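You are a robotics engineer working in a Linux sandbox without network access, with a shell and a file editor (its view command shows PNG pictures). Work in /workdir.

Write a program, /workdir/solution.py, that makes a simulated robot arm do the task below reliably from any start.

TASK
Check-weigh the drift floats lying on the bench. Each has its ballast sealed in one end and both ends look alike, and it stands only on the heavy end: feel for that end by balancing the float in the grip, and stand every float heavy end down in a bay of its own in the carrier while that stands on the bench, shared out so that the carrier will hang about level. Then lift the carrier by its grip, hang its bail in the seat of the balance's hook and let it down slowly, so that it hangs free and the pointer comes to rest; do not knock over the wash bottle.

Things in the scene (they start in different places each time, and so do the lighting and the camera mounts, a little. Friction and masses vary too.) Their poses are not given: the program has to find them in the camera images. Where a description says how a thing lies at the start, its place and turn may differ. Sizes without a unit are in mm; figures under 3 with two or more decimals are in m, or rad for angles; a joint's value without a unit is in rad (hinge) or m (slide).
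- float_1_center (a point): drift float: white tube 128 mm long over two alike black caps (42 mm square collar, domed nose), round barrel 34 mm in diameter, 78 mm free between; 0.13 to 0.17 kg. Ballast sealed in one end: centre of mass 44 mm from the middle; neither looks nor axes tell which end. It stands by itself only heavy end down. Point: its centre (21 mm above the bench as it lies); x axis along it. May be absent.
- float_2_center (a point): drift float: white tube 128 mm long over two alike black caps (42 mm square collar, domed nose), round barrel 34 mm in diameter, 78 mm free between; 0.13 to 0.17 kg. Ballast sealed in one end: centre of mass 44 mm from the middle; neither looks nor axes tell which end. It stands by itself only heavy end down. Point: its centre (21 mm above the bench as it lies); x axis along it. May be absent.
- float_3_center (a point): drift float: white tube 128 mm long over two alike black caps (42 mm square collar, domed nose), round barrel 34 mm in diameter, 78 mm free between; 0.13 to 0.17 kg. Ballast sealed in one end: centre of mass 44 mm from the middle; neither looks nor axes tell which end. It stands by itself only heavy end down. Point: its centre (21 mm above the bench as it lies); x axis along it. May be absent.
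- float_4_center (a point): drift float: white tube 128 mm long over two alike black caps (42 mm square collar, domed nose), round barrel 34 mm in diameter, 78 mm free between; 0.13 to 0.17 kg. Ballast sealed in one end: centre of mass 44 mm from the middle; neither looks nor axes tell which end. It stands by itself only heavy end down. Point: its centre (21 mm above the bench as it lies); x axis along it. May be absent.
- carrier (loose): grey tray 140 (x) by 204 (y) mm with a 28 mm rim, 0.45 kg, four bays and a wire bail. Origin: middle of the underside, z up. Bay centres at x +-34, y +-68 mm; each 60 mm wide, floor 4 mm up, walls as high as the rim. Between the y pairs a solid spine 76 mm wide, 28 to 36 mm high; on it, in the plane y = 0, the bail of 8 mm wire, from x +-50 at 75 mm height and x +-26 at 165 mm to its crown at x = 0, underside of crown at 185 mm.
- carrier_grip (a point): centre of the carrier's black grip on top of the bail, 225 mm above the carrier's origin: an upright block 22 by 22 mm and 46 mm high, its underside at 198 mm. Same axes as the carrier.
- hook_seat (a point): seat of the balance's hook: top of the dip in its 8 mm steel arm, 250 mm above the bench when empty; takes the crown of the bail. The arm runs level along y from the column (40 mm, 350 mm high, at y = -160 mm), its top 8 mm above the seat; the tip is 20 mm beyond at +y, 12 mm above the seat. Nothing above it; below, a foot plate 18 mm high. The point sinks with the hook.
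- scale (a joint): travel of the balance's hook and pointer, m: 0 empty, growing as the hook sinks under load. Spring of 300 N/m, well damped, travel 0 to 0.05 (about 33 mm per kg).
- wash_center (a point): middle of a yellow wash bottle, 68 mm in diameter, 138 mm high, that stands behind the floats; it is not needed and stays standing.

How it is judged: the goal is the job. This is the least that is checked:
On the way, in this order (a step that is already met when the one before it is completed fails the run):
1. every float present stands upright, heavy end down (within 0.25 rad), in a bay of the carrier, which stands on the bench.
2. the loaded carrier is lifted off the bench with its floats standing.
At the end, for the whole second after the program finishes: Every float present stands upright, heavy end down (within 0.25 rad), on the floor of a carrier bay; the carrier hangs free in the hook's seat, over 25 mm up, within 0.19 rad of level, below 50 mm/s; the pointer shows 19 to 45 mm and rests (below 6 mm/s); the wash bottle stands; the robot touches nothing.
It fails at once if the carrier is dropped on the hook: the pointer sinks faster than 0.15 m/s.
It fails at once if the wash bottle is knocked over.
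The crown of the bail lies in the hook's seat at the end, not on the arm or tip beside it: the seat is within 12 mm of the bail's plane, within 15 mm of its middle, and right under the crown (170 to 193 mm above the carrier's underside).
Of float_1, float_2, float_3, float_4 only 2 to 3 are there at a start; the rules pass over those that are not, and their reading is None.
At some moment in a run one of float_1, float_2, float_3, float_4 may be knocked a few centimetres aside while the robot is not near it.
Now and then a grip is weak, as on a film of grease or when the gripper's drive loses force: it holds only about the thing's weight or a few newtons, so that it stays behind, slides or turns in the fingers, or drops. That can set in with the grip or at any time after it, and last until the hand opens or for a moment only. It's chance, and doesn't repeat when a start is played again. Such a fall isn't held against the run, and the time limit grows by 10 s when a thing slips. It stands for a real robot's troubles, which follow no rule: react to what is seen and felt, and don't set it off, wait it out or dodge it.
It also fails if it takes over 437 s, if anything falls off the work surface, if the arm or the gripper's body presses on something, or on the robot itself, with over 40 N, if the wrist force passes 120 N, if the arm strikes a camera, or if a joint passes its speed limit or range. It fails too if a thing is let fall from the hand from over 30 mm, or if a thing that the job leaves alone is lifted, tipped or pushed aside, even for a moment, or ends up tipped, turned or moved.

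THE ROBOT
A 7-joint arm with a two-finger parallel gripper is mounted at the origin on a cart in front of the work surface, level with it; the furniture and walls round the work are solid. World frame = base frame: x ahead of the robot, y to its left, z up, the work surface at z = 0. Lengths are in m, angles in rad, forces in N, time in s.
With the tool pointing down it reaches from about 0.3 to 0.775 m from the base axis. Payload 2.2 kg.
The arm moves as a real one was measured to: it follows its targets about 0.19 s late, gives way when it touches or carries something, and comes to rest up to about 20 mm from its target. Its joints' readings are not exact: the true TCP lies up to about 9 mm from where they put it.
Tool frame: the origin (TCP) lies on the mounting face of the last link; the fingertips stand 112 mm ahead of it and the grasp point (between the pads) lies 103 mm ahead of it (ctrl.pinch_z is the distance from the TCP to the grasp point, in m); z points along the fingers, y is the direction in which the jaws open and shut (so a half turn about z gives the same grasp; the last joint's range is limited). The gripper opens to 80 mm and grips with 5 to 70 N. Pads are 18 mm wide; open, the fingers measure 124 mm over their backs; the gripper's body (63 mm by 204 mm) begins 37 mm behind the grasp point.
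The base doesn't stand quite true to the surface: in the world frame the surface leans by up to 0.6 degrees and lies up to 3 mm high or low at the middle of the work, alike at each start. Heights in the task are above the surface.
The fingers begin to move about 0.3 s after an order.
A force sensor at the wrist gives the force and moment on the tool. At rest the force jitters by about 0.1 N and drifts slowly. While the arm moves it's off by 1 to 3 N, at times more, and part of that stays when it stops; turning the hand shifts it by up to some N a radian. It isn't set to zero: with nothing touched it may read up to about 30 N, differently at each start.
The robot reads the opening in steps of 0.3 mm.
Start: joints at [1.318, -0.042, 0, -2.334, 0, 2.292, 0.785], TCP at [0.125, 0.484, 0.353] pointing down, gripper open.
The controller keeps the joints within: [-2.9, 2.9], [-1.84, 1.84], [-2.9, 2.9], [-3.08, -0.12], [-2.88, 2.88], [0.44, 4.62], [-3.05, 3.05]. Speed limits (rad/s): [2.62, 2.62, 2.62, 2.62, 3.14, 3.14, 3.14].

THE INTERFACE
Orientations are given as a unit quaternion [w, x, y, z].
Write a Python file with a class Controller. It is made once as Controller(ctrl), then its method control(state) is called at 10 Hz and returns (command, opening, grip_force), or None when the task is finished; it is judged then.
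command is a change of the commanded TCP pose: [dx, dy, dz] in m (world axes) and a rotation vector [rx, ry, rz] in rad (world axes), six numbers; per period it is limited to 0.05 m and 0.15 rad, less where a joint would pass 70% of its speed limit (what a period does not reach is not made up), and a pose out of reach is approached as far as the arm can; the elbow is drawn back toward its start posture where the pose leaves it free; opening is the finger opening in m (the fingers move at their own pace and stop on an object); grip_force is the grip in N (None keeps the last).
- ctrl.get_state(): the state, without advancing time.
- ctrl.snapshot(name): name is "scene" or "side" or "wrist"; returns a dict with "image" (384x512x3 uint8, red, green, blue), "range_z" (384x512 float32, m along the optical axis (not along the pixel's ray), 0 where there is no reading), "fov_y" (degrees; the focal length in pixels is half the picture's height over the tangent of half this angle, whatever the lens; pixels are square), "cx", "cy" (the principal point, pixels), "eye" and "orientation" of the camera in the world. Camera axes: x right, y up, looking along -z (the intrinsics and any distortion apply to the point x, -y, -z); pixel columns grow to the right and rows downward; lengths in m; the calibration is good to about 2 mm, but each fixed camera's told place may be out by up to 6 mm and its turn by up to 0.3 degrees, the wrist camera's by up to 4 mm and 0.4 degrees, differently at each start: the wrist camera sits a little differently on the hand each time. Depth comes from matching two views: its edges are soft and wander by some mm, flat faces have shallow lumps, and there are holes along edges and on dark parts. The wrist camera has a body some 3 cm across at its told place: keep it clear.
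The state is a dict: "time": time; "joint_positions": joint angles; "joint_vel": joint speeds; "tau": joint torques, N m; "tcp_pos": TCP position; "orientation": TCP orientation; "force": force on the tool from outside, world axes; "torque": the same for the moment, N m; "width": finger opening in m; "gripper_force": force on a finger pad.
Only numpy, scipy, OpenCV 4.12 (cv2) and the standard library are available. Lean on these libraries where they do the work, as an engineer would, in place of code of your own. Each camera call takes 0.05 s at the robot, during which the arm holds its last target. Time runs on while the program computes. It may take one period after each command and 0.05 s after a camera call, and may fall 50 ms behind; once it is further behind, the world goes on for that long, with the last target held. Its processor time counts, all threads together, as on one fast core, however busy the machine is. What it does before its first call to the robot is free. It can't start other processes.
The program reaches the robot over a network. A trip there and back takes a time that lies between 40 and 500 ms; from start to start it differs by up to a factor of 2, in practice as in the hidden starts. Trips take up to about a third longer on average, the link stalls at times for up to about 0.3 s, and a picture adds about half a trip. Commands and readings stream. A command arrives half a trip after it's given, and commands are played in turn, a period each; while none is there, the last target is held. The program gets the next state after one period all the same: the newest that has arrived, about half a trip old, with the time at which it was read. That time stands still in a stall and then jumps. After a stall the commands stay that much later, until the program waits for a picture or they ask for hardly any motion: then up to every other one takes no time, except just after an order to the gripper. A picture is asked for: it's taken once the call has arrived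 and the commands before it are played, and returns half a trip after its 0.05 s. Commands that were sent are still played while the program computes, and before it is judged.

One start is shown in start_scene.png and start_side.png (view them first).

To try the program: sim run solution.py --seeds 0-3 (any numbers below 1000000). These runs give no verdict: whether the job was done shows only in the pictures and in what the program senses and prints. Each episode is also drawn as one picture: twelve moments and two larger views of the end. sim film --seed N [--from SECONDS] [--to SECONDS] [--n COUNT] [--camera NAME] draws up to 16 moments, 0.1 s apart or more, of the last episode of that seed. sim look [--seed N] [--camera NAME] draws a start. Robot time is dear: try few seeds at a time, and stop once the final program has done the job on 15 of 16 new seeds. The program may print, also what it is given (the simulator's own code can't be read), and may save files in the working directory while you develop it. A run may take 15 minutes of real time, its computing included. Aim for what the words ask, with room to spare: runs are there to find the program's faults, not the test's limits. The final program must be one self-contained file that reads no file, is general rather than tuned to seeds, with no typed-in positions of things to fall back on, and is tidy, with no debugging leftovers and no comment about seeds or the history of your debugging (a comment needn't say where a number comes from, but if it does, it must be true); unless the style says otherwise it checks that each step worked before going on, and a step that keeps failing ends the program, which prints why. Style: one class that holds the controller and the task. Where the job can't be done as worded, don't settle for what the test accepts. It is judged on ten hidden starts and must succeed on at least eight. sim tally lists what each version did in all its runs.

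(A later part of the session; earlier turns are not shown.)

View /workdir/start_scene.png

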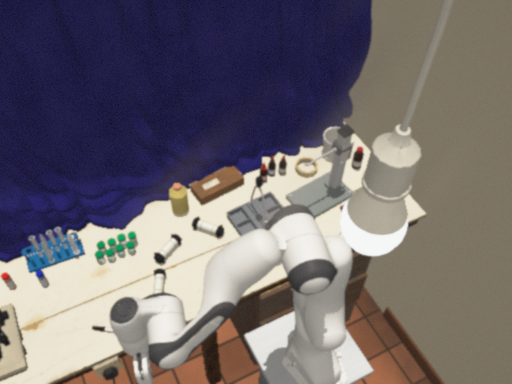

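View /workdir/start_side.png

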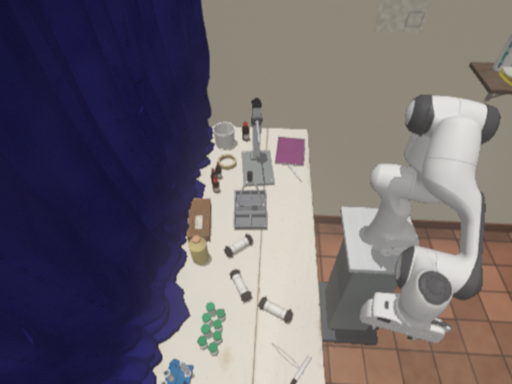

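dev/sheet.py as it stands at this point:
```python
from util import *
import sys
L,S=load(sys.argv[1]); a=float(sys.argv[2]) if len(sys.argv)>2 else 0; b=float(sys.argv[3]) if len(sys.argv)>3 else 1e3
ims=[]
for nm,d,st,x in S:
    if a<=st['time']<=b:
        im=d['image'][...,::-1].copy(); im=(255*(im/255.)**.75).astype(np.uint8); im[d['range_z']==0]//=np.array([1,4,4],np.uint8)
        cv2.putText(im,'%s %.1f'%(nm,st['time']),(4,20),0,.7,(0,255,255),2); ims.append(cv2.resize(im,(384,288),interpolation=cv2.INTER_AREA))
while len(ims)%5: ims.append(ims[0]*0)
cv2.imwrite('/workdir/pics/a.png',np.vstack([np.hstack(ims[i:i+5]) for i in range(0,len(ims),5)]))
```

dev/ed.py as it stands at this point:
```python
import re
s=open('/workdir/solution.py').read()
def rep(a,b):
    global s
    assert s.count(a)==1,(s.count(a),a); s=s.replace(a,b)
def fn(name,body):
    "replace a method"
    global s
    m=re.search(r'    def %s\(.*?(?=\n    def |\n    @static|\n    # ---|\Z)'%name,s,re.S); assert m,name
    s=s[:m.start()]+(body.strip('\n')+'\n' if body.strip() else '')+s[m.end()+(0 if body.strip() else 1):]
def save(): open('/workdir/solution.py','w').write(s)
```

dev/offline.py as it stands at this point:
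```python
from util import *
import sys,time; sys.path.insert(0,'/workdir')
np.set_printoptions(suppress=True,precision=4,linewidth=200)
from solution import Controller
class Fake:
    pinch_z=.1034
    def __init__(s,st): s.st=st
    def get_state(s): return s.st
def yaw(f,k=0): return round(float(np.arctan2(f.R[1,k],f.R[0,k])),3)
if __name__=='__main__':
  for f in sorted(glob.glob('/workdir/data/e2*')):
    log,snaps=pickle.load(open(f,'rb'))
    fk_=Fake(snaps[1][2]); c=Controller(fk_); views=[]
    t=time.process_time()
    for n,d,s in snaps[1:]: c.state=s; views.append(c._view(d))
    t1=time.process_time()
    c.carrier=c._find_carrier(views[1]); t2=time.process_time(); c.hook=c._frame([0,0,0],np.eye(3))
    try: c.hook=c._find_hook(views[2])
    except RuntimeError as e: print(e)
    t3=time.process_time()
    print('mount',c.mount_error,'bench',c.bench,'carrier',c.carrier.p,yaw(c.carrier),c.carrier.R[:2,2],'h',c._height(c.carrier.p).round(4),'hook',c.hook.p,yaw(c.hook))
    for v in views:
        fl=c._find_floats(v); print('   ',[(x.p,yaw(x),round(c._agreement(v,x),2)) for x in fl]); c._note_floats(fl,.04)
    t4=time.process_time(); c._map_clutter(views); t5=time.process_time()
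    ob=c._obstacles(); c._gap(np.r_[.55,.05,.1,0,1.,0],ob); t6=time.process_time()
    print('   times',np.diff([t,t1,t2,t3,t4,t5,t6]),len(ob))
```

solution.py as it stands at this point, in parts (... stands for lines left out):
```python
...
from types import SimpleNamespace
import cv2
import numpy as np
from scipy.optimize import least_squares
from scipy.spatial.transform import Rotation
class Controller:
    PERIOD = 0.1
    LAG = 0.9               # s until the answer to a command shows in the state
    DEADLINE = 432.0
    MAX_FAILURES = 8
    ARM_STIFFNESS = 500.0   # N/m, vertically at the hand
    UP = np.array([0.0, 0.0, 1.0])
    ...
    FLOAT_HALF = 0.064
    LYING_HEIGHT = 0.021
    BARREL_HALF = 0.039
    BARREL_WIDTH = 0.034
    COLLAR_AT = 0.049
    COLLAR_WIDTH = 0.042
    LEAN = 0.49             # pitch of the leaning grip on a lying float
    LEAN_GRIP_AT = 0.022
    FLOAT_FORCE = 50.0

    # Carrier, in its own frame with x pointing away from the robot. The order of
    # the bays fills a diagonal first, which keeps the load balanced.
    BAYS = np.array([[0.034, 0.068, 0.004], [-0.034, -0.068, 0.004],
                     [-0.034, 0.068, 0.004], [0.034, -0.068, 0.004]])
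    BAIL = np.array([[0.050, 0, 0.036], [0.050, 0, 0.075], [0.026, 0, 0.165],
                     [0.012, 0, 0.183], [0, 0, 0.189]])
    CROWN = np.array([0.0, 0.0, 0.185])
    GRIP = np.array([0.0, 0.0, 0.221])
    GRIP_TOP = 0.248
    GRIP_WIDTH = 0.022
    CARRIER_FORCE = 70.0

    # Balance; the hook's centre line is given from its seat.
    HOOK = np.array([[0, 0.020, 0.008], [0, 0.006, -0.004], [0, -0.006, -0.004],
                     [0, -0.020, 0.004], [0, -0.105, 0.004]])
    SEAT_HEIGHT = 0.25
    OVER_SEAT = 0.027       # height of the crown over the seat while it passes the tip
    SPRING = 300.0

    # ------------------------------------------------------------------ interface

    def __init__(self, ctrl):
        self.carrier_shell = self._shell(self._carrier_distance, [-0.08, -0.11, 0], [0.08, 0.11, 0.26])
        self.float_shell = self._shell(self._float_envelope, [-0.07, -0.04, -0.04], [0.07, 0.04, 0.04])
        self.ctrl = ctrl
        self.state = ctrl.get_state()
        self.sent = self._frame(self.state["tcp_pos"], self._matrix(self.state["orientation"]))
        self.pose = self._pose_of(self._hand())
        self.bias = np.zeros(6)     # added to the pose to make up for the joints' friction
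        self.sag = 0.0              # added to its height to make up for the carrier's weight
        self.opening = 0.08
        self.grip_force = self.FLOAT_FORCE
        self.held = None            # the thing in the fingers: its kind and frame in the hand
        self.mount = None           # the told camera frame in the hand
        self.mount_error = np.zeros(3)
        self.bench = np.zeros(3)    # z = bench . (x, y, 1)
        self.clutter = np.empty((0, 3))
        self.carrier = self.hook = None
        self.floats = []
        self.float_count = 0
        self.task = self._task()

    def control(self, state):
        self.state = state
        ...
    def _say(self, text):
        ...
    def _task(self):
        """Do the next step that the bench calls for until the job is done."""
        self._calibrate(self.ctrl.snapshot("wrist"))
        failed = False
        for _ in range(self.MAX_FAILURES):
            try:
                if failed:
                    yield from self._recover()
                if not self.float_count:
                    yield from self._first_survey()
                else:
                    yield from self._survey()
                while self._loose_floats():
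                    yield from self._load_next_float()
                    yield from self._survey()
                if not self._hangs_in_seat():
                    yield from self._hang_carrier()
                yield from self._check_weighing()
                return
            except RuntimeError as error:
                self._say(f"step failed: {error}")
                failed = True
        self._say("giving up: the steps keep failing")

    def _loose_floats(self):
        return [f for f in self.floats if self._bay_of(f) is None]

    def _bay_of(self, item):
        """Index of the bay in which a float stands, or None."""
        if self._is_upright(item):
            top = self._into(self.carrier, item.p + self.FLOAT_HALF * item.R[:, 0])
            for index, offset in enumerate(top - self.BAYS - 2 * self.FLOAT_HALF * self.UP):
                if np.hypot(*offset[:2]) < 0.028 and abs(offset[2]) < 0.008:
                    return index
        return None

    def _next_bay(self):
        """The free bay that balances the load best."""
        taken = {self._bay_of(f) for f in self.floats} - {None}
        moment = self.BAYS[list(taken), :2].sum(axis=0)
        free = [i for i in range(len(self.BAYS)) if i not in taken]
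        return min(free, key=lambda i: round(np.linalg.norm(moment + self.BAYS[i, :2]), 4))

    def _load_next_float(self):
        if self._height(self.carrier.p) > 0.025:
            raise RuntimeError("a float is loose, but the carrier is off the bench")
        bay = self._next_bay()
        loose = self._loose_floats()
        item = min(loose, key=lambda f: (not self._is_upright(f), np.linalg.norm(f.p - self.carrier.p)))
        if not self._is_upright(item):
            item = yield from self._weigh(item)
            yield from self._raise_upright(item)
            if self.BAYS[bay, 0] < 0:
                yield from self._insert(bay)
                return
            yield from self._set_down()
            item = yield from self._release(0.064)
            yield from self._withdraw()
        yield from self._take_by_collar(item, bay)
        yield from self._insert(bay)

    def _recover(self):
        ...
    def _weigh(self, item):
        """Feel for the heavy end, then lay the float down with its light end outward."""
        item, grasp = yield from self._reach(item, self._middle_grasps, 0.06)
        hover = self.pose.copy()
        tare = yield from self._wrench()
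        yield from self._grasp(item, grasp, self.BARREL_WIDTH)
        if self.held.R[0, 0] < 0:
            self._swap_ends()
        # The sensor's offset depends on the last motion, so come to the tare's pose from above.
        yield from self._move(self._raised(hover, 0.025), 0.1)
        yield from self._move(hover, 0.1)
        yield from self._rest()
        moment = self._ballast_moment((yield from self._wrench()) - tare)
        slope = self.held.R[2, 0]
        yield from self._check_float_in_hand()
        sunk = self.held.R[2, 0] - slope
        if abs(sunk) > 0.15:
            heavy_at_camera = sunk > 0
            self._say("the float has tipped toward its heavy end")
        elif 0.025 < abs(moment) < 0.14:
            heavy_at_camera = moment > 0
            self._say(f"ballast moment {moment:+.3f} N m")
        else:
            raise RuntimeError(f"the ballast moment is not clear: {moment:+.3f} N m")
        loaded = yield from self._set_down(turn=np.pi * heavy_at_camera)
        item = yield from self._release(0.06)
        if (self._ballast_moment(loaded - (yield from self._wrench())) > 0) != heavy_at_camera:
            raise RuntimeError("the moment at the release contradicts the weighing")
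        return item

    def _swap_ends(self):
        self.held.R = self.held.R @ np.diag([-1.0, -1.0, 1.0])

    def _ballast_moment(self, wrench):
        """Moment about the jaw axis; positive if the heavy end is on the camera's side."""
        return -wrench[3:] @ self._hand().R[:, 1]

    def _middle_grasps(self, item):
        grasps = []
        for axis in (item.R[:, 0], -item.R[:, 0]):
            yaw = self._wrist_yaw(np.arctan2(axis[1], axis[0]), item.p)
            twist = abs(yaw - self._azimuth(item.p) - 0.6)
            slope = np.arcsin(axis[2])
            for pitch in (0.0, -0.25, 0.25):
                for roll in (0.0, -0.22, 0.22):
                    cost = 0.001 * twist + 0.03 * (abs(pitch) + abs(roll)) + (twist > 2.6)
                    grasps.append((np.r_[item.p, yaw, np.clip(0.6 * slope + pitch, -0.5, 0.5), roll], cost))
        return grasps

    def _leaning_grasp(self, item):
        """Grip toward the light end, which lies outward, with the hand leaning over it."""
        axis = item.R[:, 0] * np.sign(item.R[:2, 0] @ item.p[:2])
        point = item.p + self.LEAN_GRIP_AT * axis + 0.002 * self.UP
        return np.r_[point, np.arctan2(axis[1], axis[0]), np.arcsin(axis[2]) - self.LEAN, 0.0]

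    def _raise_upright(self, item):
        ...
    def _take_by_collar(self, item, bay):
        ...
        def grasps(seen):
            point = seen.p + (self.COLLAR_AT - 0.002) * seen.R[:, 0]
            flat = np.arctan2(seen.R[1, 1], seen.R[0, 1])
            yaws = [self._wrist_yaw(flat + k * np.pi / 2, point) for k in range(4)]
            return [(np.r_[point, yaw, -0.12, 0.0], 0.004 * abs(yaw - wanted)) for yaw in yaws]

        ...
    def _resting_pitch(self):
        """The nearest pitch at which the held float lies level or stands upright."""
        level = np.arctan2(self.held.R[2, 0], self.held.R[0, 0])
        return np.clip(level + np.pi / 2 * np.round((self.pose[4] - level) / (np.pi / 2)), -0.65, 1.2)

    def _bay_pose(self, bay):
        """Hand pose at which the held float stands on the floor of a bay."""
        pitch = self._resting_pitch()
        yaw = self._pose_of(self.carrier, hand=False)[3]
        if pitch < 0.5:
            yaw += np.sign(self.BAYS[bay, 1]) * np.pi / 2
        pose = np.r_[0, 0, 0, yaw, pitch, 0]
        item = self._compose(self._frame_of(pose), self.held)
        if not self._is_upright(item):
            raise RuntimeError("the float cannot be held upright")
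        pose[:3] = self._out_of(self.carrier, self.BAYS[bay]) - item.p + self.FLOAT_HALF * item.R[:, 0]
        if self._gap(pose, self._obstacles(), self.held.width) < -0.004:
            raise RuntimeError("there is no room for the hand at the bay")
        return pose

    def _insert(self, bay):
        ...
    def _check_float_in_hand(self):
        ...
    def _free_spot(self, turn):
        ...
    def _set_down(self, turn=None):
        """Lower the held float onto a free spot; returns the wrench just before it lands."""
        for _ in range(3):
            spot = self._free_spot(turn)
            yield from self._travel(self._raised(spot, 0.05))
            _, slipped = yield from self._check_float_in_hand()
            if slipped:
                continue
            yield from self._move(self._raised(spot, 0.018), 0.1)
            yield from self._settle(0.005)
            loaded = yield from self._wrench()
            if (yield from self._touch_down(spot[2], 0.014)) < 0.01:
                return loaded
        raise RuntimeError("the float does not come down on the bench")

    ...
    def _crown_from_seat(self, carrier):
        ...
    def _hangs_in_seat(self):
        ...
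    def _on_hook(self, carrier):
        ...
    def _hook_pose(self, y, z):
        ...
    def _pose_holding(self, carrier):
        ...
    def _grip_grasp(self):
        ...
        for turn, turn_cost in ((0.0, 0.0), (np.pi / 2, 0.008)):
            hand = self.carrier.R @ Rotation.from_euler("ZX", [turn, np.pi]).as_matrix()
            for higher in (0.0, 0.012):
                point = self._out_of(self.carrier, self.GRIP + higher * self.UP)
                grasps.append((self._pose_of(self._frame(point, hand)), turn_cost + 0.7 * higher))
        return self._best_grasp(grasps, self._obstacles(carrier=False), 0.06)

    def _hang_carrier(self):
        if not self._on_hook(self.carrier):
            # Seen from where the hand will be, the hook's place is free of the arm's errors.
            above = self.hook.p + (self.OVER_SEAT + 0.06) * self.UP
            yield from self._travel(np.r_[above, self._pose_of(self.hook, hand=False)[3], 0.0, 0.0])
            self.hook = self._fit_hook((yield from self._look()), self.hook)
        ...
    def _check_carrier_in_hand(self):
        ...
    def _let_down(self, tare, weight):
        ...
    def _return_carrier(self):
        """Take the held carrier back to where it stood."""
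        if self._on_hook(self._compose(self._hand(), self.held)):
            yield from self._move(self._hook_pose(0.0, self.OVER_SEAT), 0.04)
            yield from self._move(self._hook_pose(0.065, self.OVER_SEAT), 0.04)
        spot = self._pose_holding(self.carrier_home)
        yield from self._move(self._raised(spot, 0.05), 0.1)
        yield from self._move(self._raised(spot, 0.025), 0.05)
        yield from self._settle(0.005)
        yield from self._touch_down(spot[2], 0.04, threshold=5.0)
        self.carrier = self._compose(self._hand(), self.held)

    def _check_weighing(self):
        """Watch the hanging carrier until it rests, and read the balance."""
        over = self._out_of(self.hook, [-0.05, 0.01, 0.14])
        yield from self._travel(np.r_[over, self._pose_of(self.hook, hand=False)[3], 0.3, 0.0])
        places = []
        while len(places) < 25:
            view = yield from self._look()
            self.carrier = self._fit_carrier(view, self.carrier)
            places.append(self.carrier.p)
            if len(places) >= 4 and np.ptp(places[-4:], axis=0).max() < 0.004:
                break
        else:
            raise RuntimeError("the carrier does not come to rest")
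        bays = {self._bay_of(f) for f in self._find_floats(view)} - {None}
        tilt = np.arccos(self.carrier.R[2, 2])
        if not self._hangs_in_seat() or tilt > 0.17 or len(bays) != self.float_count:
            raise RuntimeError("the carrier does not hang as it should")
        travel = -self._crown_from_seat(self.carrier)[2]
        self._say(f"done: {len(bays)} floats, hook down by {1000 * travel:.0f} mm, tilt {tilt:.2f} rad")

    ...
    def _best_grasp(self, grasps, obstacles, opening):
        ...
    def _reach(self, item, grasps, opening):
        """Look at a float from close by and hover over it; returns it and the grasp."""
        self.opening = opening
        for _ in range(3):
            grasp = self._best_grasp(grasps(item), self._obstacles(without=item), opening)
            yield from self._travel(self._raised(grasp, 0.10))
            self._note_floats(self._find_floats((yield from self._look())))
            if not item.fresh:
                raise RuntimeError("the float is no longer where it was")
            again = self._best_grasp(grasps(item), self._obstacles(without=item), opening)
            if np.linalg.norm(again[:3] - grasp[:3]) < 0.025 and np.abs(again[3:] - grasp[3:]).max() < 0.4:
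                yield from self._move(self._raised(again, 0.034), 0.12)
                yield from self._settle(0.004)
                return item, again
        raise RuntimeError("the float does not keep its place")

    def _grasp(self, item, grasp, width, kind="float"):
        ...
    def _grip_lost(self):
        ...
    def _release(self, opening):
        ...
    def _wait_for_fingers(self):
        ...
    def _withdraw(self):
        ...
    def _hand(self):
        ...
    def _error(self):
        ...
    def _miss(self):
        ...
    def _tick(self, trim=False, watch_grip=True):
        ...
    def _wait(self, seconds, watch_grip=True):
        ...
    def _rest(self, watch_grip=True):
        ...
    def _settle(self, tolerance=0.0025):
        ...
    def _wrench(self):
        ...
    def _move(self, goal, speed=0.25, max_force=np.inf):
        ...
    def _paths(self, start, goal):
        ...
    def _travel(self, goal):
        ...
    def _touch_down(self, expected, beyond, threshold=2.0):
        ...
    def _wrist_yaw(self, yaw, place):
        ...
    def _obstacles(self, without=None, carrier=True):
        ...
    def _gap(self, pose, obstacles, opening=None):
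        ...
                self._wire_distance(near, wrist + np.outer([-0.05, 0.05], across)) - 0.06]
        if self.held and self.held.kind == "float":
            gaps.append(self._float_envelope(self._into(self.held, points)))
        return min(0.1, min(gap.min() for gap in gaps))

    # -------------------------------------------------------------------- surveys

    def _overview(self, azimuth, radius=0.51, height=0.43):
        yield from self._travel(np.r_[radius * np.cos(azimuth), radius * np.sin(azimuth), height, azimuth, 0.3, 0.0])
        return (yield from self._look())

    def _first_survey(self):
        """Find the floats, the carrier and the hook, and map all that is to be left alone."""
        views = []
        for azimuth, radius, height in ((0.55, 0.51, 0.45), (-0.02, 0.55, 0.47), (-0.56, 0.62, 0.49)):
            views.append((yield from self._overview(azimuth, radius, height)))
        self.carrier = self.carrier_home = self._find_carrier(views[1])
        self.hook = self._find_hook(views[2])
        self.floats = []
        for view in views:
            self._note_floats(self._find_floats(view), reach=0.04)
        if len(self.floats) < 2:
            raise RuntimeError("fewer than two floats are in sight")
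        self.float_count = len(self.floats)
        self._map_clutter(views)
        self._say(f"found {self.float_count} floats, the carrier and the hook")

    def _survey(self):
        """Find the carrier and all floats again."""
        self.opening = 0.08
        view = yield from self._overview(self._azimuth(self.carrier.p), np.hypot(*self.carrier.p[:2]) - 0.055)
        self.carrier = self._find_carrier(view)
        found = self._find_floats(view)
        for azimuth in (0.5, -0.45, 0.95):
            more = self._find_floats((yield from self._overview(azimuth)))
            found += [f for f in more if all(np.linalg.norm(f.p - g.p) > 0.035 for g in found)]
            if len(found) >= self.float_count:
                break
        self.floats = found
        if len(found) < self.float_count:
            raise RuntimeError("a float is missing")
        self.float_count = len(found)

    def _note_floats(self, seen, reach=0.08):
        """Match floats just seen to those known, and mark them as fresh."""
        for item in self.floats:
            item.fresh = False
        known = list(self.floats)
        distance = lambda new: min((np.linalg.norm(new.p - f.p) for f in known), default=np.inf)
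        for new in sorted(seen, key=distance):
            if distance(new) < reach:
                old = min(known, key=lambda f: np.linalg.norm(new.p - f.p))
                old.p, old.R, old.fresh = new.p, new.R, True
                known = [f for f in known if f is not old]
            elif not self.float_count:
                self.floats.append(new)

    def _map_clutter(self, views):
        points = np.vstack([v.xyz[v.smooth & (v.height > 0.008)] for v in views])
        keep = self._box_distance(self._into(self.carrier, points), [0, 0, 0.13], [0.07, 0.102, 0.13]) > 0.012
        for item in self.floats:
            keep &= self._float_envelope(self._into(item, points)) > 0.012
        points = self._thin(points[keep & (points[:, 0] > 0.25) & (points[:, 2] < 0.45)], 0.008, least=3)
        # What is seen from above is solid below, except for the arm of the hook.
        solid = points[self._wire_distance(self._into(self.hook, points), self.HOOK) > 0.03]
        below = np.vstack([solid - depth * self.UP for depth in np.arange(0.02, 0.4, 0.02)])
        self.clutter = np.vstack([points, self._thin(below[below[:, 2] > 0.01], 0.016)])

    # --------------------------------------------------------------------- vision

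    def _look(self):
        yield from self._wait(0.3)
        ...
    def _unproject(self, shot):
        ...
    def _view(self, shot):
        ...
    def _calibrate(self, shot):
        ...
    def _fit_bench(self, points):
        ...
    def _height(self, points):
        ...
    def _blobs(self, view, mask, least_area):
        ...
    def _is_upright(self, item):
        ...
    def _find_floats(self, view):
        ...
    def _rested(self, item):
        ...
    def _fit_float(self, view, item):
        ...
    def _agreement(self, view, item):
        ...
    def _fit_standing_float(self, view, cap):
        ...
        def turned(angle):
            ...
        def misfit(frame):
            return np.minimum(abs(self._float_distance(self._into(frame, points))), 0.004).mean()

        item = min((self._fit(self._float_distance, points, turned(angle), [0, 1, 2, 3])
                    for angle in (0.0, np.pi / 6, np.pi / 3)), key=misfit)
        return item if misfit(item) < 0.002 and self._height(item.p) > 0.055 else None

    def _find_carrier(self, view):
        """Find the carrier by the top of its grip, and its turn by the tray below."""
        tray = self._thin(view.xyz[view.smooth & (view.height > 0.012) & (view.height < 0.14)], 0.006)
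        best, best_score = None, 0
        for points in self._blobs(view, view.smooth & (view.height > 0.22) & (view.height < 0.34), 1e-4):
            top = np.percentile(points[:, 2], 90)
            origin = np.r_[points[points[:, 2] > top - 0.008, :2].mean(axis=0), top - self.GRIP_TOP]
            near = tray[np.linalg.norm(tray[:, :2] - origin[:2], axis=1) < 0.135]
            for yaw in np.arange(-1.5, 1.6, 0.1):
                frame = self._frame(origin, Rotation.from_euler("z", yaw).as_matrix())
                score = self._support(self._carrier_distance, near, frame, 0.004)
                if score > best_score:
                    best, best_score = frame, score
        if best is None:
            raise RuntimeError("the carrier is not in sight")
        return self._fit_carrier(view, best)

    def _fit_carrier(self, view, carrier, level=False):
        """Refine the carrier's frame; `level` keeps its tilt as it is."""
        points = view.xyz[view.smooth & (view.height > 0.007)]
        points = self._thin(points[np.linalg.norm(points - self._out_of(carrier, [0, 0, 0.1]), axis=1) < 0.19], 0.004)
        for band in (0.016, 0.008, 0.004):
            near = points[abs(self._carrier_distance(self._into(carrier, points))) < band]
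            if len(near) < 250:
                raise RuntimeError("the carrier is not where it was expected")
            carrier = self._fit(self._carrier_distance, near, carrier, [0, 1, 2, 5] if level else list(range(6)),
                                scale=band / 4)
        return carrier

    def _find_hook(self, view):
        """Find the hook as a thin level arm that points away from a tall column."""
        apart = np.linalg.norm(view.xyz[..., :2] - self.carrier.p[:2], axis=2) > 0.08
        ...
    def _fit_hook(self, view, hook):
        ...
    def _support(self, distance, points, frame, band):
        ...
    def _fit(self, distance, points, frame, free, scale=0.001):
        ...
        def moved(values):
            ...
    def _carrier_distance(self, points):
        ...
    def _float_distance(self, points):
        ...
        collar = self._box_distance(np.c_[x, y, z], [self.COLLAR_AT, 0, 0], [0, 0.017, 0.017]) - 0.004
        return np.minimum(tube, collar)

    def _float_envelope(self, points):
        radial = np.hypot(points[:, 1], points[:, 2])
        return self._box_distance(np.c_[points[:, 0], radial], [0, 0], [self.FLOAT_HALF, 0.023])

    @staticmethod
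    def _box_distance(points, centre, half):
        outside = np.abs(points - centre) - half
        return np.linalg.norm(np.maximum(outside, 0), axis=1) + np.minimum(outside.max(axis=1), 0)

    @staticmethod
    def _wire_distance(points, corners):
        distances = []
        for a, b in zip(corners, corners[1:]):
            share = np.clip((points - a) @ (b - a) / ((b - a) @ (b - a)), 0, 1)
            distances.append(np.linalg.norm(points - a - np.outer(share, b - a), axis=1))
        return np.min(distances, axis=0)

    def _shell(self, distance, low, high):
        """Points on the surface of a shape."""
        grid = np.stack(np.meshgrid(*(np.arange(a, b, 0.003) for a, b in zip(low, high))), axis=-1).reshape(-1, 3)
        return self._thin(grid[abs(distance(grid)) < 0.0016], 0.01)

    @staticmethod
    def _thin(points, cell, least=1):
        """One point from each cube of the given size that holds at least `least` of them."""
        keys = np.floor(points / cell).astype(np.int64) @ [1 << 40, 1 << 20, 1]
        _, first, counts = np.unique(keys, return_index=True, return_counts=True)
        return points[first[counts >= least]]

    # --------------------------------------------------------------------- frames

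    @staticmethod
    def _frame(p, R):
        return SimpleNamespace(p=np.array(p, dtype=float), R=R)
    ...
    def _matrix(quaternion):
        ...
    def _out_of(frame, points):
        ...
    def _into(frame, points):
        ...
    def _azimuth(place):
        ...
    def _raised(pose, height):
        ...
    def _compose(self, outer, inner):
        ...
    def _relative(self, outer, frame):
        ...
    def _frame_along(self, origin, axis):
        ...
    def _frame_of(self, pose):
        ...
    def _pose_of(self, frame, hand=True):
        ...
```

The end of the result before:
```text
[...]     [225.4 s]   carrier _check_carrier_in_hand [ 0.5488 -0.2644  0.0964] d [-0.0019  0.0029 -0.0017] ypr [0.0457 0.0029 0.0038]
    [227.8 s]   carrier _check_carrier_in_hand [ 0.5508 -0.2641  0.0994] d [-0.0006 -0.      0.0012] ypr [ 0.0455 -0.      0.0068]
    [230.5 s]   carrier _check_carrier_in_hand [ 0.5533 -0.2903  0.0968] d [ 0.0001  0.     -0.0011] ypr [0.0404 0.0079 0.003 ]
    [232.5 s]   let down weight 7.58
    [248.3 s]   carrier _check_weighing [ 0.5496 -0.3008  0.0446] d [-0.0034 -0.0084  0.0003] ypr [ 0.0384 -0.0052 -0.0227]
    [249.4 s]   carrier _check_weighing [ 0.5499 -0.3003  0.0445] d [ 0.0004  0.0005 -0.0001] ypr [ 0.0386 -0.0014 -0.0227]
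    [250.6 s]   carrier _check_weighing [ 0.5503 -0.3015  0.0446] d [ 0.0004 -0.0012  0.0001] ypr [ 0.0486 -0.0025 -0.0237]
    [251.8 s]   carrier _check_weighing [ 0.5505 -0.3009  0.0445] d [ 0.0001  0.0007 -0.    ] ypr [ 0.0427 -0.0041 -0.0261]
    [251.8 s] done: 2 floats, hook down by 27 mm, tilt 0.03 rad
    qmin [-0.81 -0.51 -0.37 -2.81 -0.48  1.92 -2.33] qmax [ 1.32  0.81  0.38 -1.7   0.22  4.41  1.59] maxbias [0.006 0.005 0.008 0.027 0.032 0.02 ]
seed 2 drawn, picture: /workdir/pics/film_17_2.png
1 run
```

```bash
cd /workdir; sim film --seed 3 --from 198.4 --to 201.4 --n 16 --camera wrist; cd dev; sed -i 's/    if a<=st/    if nm!="cal" and a<=st/' sheet.py; python3 sheet.py 25621 190 260
```

View /workdir/pics/part_4_3.png

View /workdir/pics/a.png

```text
picture: /workdir/pics/part_4_3.png
```

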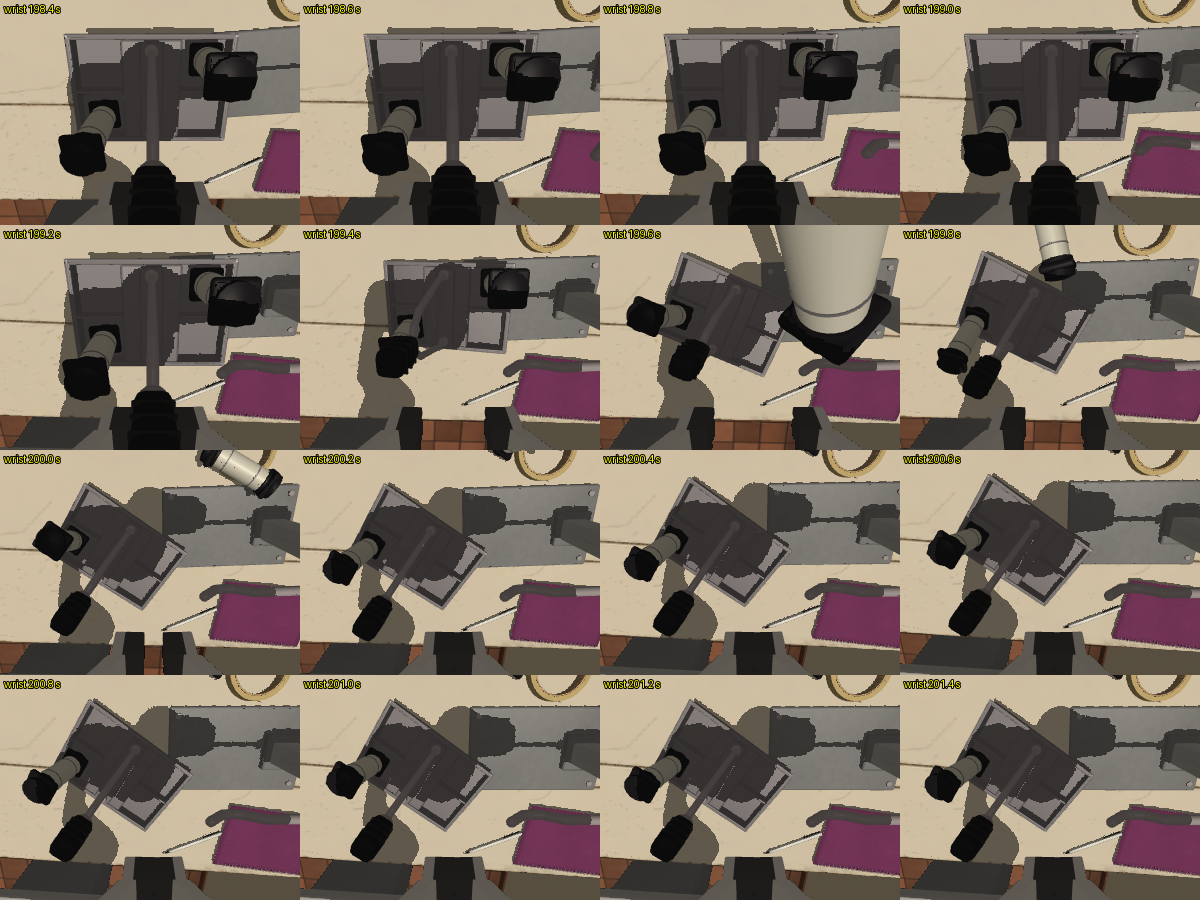

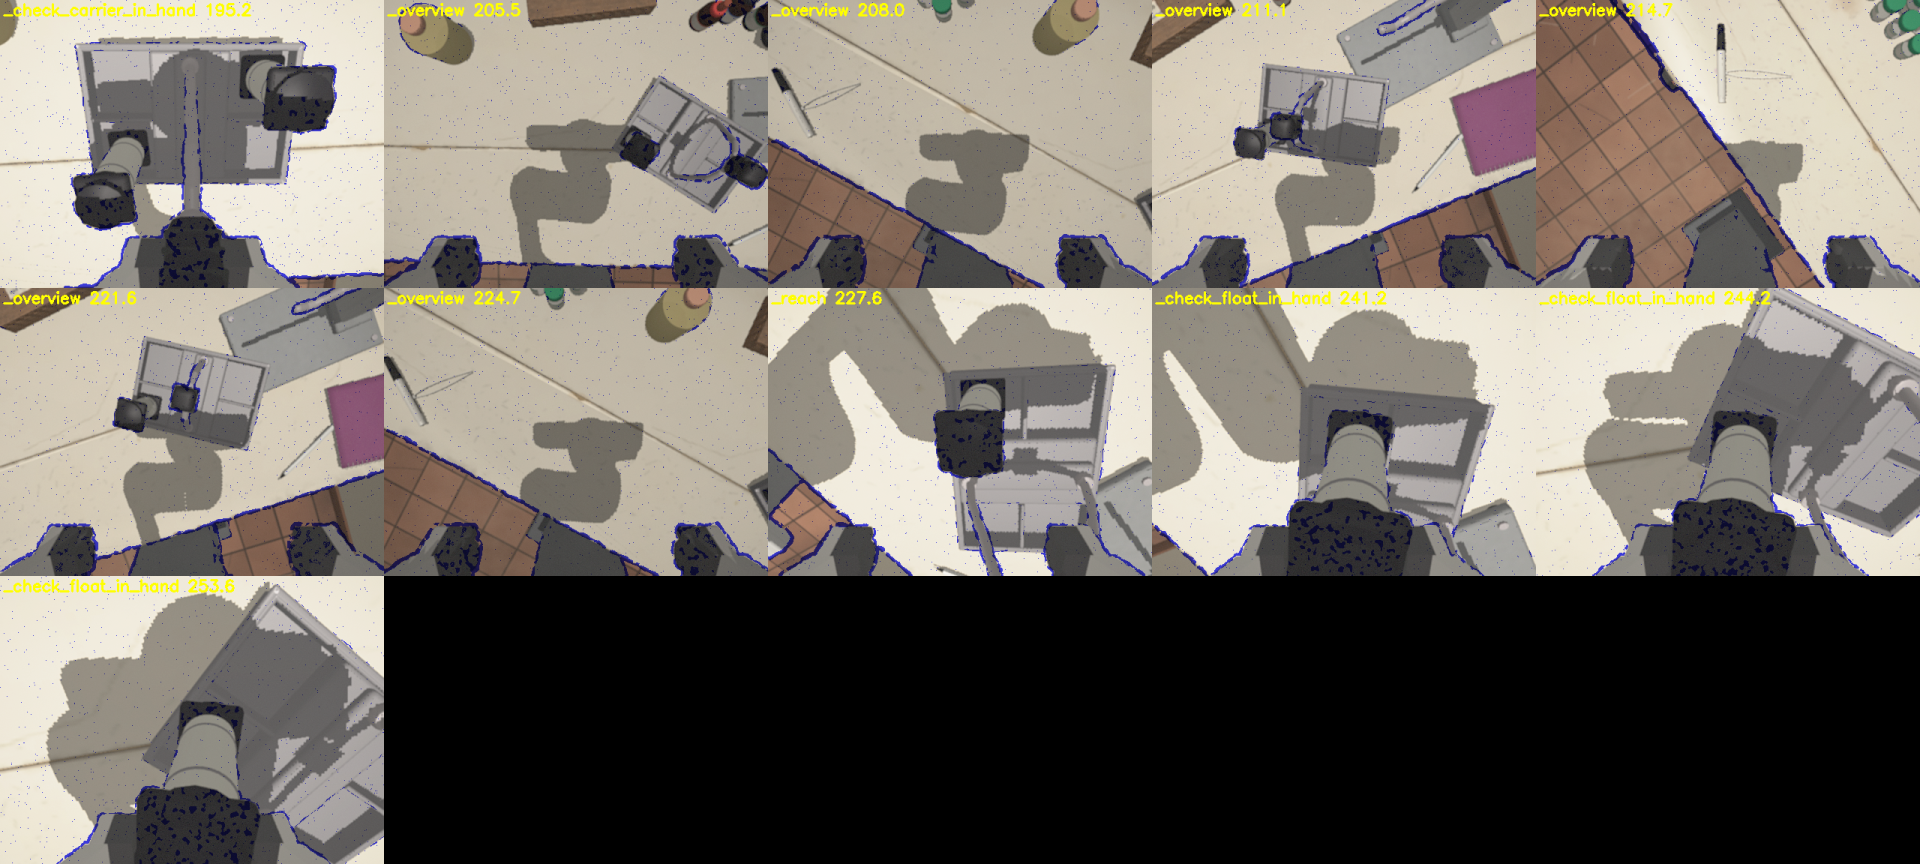

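```bash
cd /workdir/dev; python3 - <<'EOF'
from ed import *
fn('_find_carrier','''
    def _find_carrier(self, view):
        """Find the carrier by the top of its grip, and its turn and tilt by the tray below."""
        tray = self._thin(view.xyz[view.smooth & (view.height > 0.021) & (view.height < 0.1)], 0.006)
        high = view.smooth & (view.height > 0.22) & (view.height < 0.34)
        if self.hook:
            local = self._into(self.hook, view.xyz[high])
            high[high] = self._box_distance(local, [0, -0.1, -0.02], [0.004, 0.124, 0.032]) > 0.006
        tilts = Rotation.from_rotvec([[0, 0, 0], [0.14, 0, 0], [-0.14, 0, 0], [0, 0.14, 0], [0, -0.14, 0]])
        turns = [turn for yaw in np.arange(-1.5, 1.6, 0.1)
                 for turn in (Rotation.from_euler("z", yaw) * tilts).as_matrix()]
        best, best_score = None, 0
        for points in self._blobs(view, high, 1e-4):
            top = points[points[:, 2] > np.percentile(points[:, 2], 90) - 0.008]
            if np.ptp(top[:, :2], axis=0).max() > 0.045:
                continue
            top = top.mean(axis=0)
            near = tray[np.linalg.norm(tray[:, :2] - top[:2], axis=1) < 0.16]
            for turn in turns:
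                frame = self._frame(top - (self.GRIP_TOP - 0.002) * turn[:, 2], turn)
                score = self._support(self._carrier_distance, near, frame, 0.004)
                if score > best_score:
                    best, best_score = frame, score
        if best_score < 100:
            raise RuntimeError("the carrier is not in sight")
        return self._fit_carrier(view, best)
''')
fn('_first_survey','''
    def _first_survey(self):
        """Find the floats, the carrier and the hook, and map all that is to be left alone."""
        views = []
        for azimuth, radius, height in ((0.55, 0.51, 0.45), (-0.02, 0.55, 0.47), (-0.56, 0.62, 0.49)):
            views.append((yield from self._overview(azimuth, radius, height)))
        self.carrier = self.carrier_home = self._find_carrier(views[1])
        self.hook = self._find_hook(views[2])
        sightings = [item for view in views for item in self._find_floats(view)]
        self.floats = self._distinct(sightings, 0.07)
        if len(self.floats) < 2:
            raise RuntimeError("fewer than two floats are in sight")
        self.float_count = len(self.floats)
        self._map_clutter(views)
        self._strike_from_clutter(sightings)
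        self._say(f"found {self.float_count} floats, the carrier and the hook")
''')
fn('_survey','''
    def _survey(self):
        """Find the carrier and all floats again."""
        self.opening = 0.08
        view = yield from self._overview(self._azimuth(self.carrier.p), np.hypot(*self.carrier.p[:2]) - 0.055)
        self.carrier = self._find_carrier(view)
        self.floats = self._find_floats(view)
        for azimuth, radius, height in ((0.5, 0.51, 0.43), (0.1, 0.6, 0.5), (-0.5, 0.55, 0.5), (0.8, 0.62, 0.5)):
            view = yield from self._overview(azimuth, radius, height)
            self.floats = self._distinct(self.floats + self._find_floats(view), 0.035)
            if len(self.floats) >= self.float_count:
                self._strike_from_clutter(self.floats)
                return
        raise RuntimeError("a float is missing")
''')
fn('_note_floats','''
    @staticmethod
    def _distinct(items, apart):
        kept = []
        for item in items:
            if all(np.linalg.norm(item.p - other.p) > apart for other in kept):
                kept.append(item)
        return kept

    def _update_floats(self, seen):
        """Move the known floats to where they were just seen; returns those that were."""
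        pairs = sorted(((new, old) for new in seen for old in self.floats),
                       key=lambda pair: np.linalg.norm(pair[0].p - pair[1].p))
        matched = set()
        for new, old in pairs:
            if np.linalg.norm(new.p - old.p) < 0.08 and not matched & {id(new), id(old)}:
                old.p, old.R = new.p, new.R
                matched |= {id(new), id(old)}
        return [f for f in self.floats if id(f) in matched]
''')
rep('''            self._note_floats(self._find_floats((yield from self._look())))
            if not item.fresh:
''','''            seen = self._update_floats(self._find_floats((yield from self._look())))
            if not any(f is item for f in seen):
''')
rep('''        for item in self.floats:
            keep &= self._float_envelope(self._into(item, points)) > 0.012
''','')
rep('''        self.clutter = np.vstack([points, self._thin(below[below[:, 2] > 0.01], 0.016)])
''','''        self.clutter = np.vstack([points, self._thin(below[below[:, 2] > 0.01], 0.016)])

    def _strike_from_clutter(self, floats):
        for item in floats:
            self.clutter = self.clutter[self._float_envelope(self._into(item, self.clutter)) > 0.014]
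''')
rep('''        floats = []
        for item in filter(None, found):
            if all(np.linalg.norm(item.p - other.p) > 0.03 for other in floats):
                floats.append(item)
        return floats
''','''        return self._distinct(filter(None, found), 0.03)
''')
rep("def _overview(self, azimuth, radius=0.51, height=0.43):","def _overview(self, azimuth, radius, height=0.43):")
rep("len(bays) != self.float_count","len(bays) < self.float_count")
rep('''        if self._height(self.carrier.p) > 0.025:
            raise RuntimeError("a float is loose, but the carrier is off the bench")
''','')
rep('''                while self._loose_floats():
                    yield from self._load_next_float()
''','''                while self._loose_floats():
                    if self._carrier_astray():
                        yield from self._lift_carrier()
                        yield from self._recover()
                    else:
                        yield from self._load_next_float()
''')
rep('''    def _bay_of(self, item):''','''    def _carrier_astray(self):
        """Whether a fall has left the carrier away from the place where it is loaded."""
        offset = self._relative(self.carrier_home, self.carrier)
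        return np.linalg.norm(offset.p) > 0.05 or offset.R[0, 0] < 0.93 or offset.R[2, 2] < 0.995

    def _bay_of(self, item):''')
rep('''key=lambda i: round(np.linalg.norm(moment + self.BAYS[i, :2]), 4))''','''key=lambda i: (i in self.cramped_bays,
                                        round(np.linalg.norm(moment + self.BAYS[i, :2]), 4)))''')
rep('''            raise RuntimeError("there is no room for the hand at the bay")''','''            self.cramped_bays.add(bay)
            raise RuntimeError("there is no room for the hand at the bay")''')
rep('''        self.carrier = self.hook = None
''','''        self.carrier = self.carrier_home = self.hook = None
        self.cramped_bays = set()
''')
fn('_hang_carrier','''
    def _lift_carrier(self):
        """Lift the carrier by its grip, off the bench or the hook; returns the force reading before."""
        self.opening = 0.06
        yield from self._travel(self._raised(self._grip_grasp(), 0.08))
        self.carrier = self._fit_carrier((yield from self._look()), self.carrier)
        grasp = self._grip_grasp()
        yield from self._move(self._raised(grasp, 0.045), 0.1)
        yield from self._settle(0.004)
        tare = (yield from self._wrench())[2]
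        yield from self._grasp(self.carrier, grasp, self.GRIP_WIDTH, "carrier")
        weight = self.CARRIER_WEIGHT + self.FLOAT_WEIGHT * self.float_count
        for self.sag in np.linspace(0, weight / self.ARM_STIFFNESS, 6):
            yield from self._tick()
        if self._on_hook(self.carrier):
            yield from self._move(self._hook_pose(self._crown_from_seat(self.carrier)[1], self.OVER_SEAT), 0.04)
        else:
            yield from self._move(self._raised(grasp, 0.05), 0.06)
        yield from self._check_carrier_in_hand()
        return tare

    def _hang_carrier(self):
        """Thread the bail over the hook's tip and let the carrier down into the seat."""
        threaded = self._on_hook(self.carrier)
        if not threaded:
            # Seen from where the hand will be, the hook's place is free of the arm's errors.
            above = self.hook.p + (self.OVER_SEAT + 0.07) * self.UP
            yield from self._travel(np.r_[above, self._pose_of(self.hook, hand=False)[3], 0.0, 0.0])
            self.hook = self._fit_hook((yield from self._look()), self.hook)
        tare = yield from self._lift_carrier()
        for _ in range(3):
            yield from self._move(self._hook_pose(0.0 if threaded else self.BEFORE_SEAT, self.OVER_SEAT), 0.1)
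            yield from self._settle(0.004)
            if not (yield from self._check_carrier_in_hand()):
                break
        else:
            raise RuntimeError("the carrier keeps slipping")
        weight = tare - (yield from self._wrench())[2]
        if weight < self.CARRIER_WEIGHT:
            raise RuntimeError(f"the carrier weighs only {weight:.1f} N in the hand")
        yield from self._move(self._hook_pose(0.0, self.OVER_SEAT), 0.04, max_force=8.0)
        yield from self._check_carrier_in_hand()
        yield from self._move(self._hook_pose(0.0, 0.012), 0.03)
        yield from self._settle(0.003)
        yield from self._let_down(tare, weight)
''')
rep("self._hook_pose(0.065, self.OVER_SEAT), 0.04)","self._hook_pose(self.BEFORE_SEAT, self.OVER_SEAT), 0.04)")
rep("    SPRING = 300.0\n","    BEFORE_SEAT = 0.065     # where the crown is lined up, clear of the tip\n    SPRING = 300.0\n")
rep("    CARRIER_FORCE = 70.0\n","    CARRIER_FORCE = 70.0\n    CARRIER_WEIGHT = 4.4\n")
rep("    FLOAT_FORCE = 50.0\n","    FLOAT_FORCE = 50.0\n    FLOAT_WEIGHT = 1.5\n")
rep("-0.65, 1.2)","-0.65, 1.15)")
rep('''                return loaded
''','''                return loaded
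            self.clutter = np.vstack([self.clutter, np.r_[spot[:2], 0.015]])
''')
fn('_wrist_yaw','''
    def _reachable_yaws(self, yaw, step, place):
        """The yaws, whole steps from the given one, that keep the last joint within its range."""
        middle = self._azimuth(place) + np.pi / 4
        return [y for y in yaw + step * np.arange(-4, 5) if abs(y - middle) < 2.55]
''')
fn('_middle_grasps','''
    def _middle_grasps(self, item):
        """Grips on the middle of a float; the tilted ones are for when something is in the way."""
        axis = item.R[:, 0]
        grasps = []
        for yaw in self._reachable_yaws(np.arctan2(axis[1], axis[0]), np.pi, item.p):
            slope = np.arctan2(axis[2], np.hypot(*axis[:2])) * np.sign(axis[:2] @ [np.cos(yaw), np.sin(yaw)])
            twist = abs(yaw - self._azimuth(item.p) - 0.6)
            for pitch in (0.0, -0.25, 0.25):
                for roll in (0.0, -0.22, 0.22):
                    pose = np.r_[item.p, yaw, np.clip(0.6 * slope + pitch, -0.5, 0.5), roll]
                    grasps.append((pose, 0.001 * twist + 0.03 * (abs(pitch) + abs(roll))))
        return grasps
''')
rep('''            flat = np.arctan2(seen.R[1, 1], seen.R[0, 1])
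            yaws = [self._wrist_yaw(flat + k * np.pi / 2, point) for k in range(4)]
''','''            yaws = self._reachable_yaws(np.arctan2(seen.R[1, 1], seen.R[0, 1]), np.pi / 2, point)
''')
rep('''            item.p = item.p + np.clip(0.0, best.min(), best.max()) * item.R[:, 0] if np.ptp(best) > 0.01 \\
                else item.p + best.mean() * item.R[:, 0]
''','''            item.p = item.p + best.mean() * item.R[:, 0]
''')
save()
EOF
cat > v17.py <<'EOF'
from offline import *
for tag in ('25621','38372'):
    L,S=load(tag); c=Controller(Fake(S[0][2])); c._calibrate(S[0][1])
    for nm,d,st,x in S[1:]:
        if nm=='_overview':
            c.state=st; v=c._view(d); c.hook=x['hook']; t=time.process_time(); o=c._support
            try: k=c._find_carrier(v); c.carrier=k; tray=c._thin(v.xyz[v.smooth & (v.height > 0.021) & (v.height < 0.1)], 0.006); print(round(st['time']),k.p,c._pose_of(k,hand=False)[3:],c._support(c._carrier_distance,tray,k,.004),round(time.process_time()-t,2),[c._bay_of(f) for f in c._find_floats(v)])
            except RuntimeError as e: print(round(st['time']),e)
EOF
OMP_NUM_THREADS=1 python3 v17.py
```

```text
3 the carrier is not in sight
5 [ 0.5722 -0.0143  0.0008] [-0.0685  0.0129  0.0032] 700 0.56 [None, None]
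8 the carrier is not in sight
88 [ 0.5736 -0.0149  0.0014] [-0.064   0.0208  0.0009] 703 0.64 [2, None]
91 the carrier is not in sight
172 [ 0.5728 -0.0145  0.0015] [-0.0759  0.0215 -0.007 ] 653 0.71 [3, 2]
175 the carrier is not in sight
206 [ 0.5239 -0.2075  0.0129] [-0.5491  0.0628 -0.0715] 954 0.71 [2]
208 the carrier is not in sight
211 [ 0.525  -0.2086  0.0134] [-0.5485  0.068  -0.0752] 1009 1.1 [2]
215 the carrier is not in sight
222 [ 0.5255 -0.2088  0.0134] [-0.5492  0.0657 -0.0731] 970 0.88 [2]
225 the carrier is not in sight
3 the carrier is not in sight
6 [ 0.5897 -0.1211  0.0014] [-0.0586  0.0228 -0.009 ] 766 0.71 [None, None]
8 [ 0.5916 -0.1247  0.0001] [-0.0775  0.0041 -0.015 ] 802 0.75 []
64 [ 0.5892 -0.1226  0.002 ] [-0.0741  0.0269 -0.012 ] 765 0.58 []
67 the carrier is not in sight
100 [ 0.5884 -0.123   0.0016] [-0.0715  0.0259 -0.006 ] 731 0.55 [0]
103 the carrier is not in sight
162 [ 0.5895 -0.1219  0.0024] [-0.0702  0.0213 -0.0195] 661 0.52 [0, 1]
165 the carrier is not in sight
201 [ 0.5618 -0.2687  0.0428] [ 0.0426  0.0982 -0.0185] 1203 0.8 [0]
204 the carrier is not in sight
207 [ 0.5619 -0.2744  0.0425] [ 0.0601  0.0996 -0.0378] 1090 1.25 [1, 0]
```

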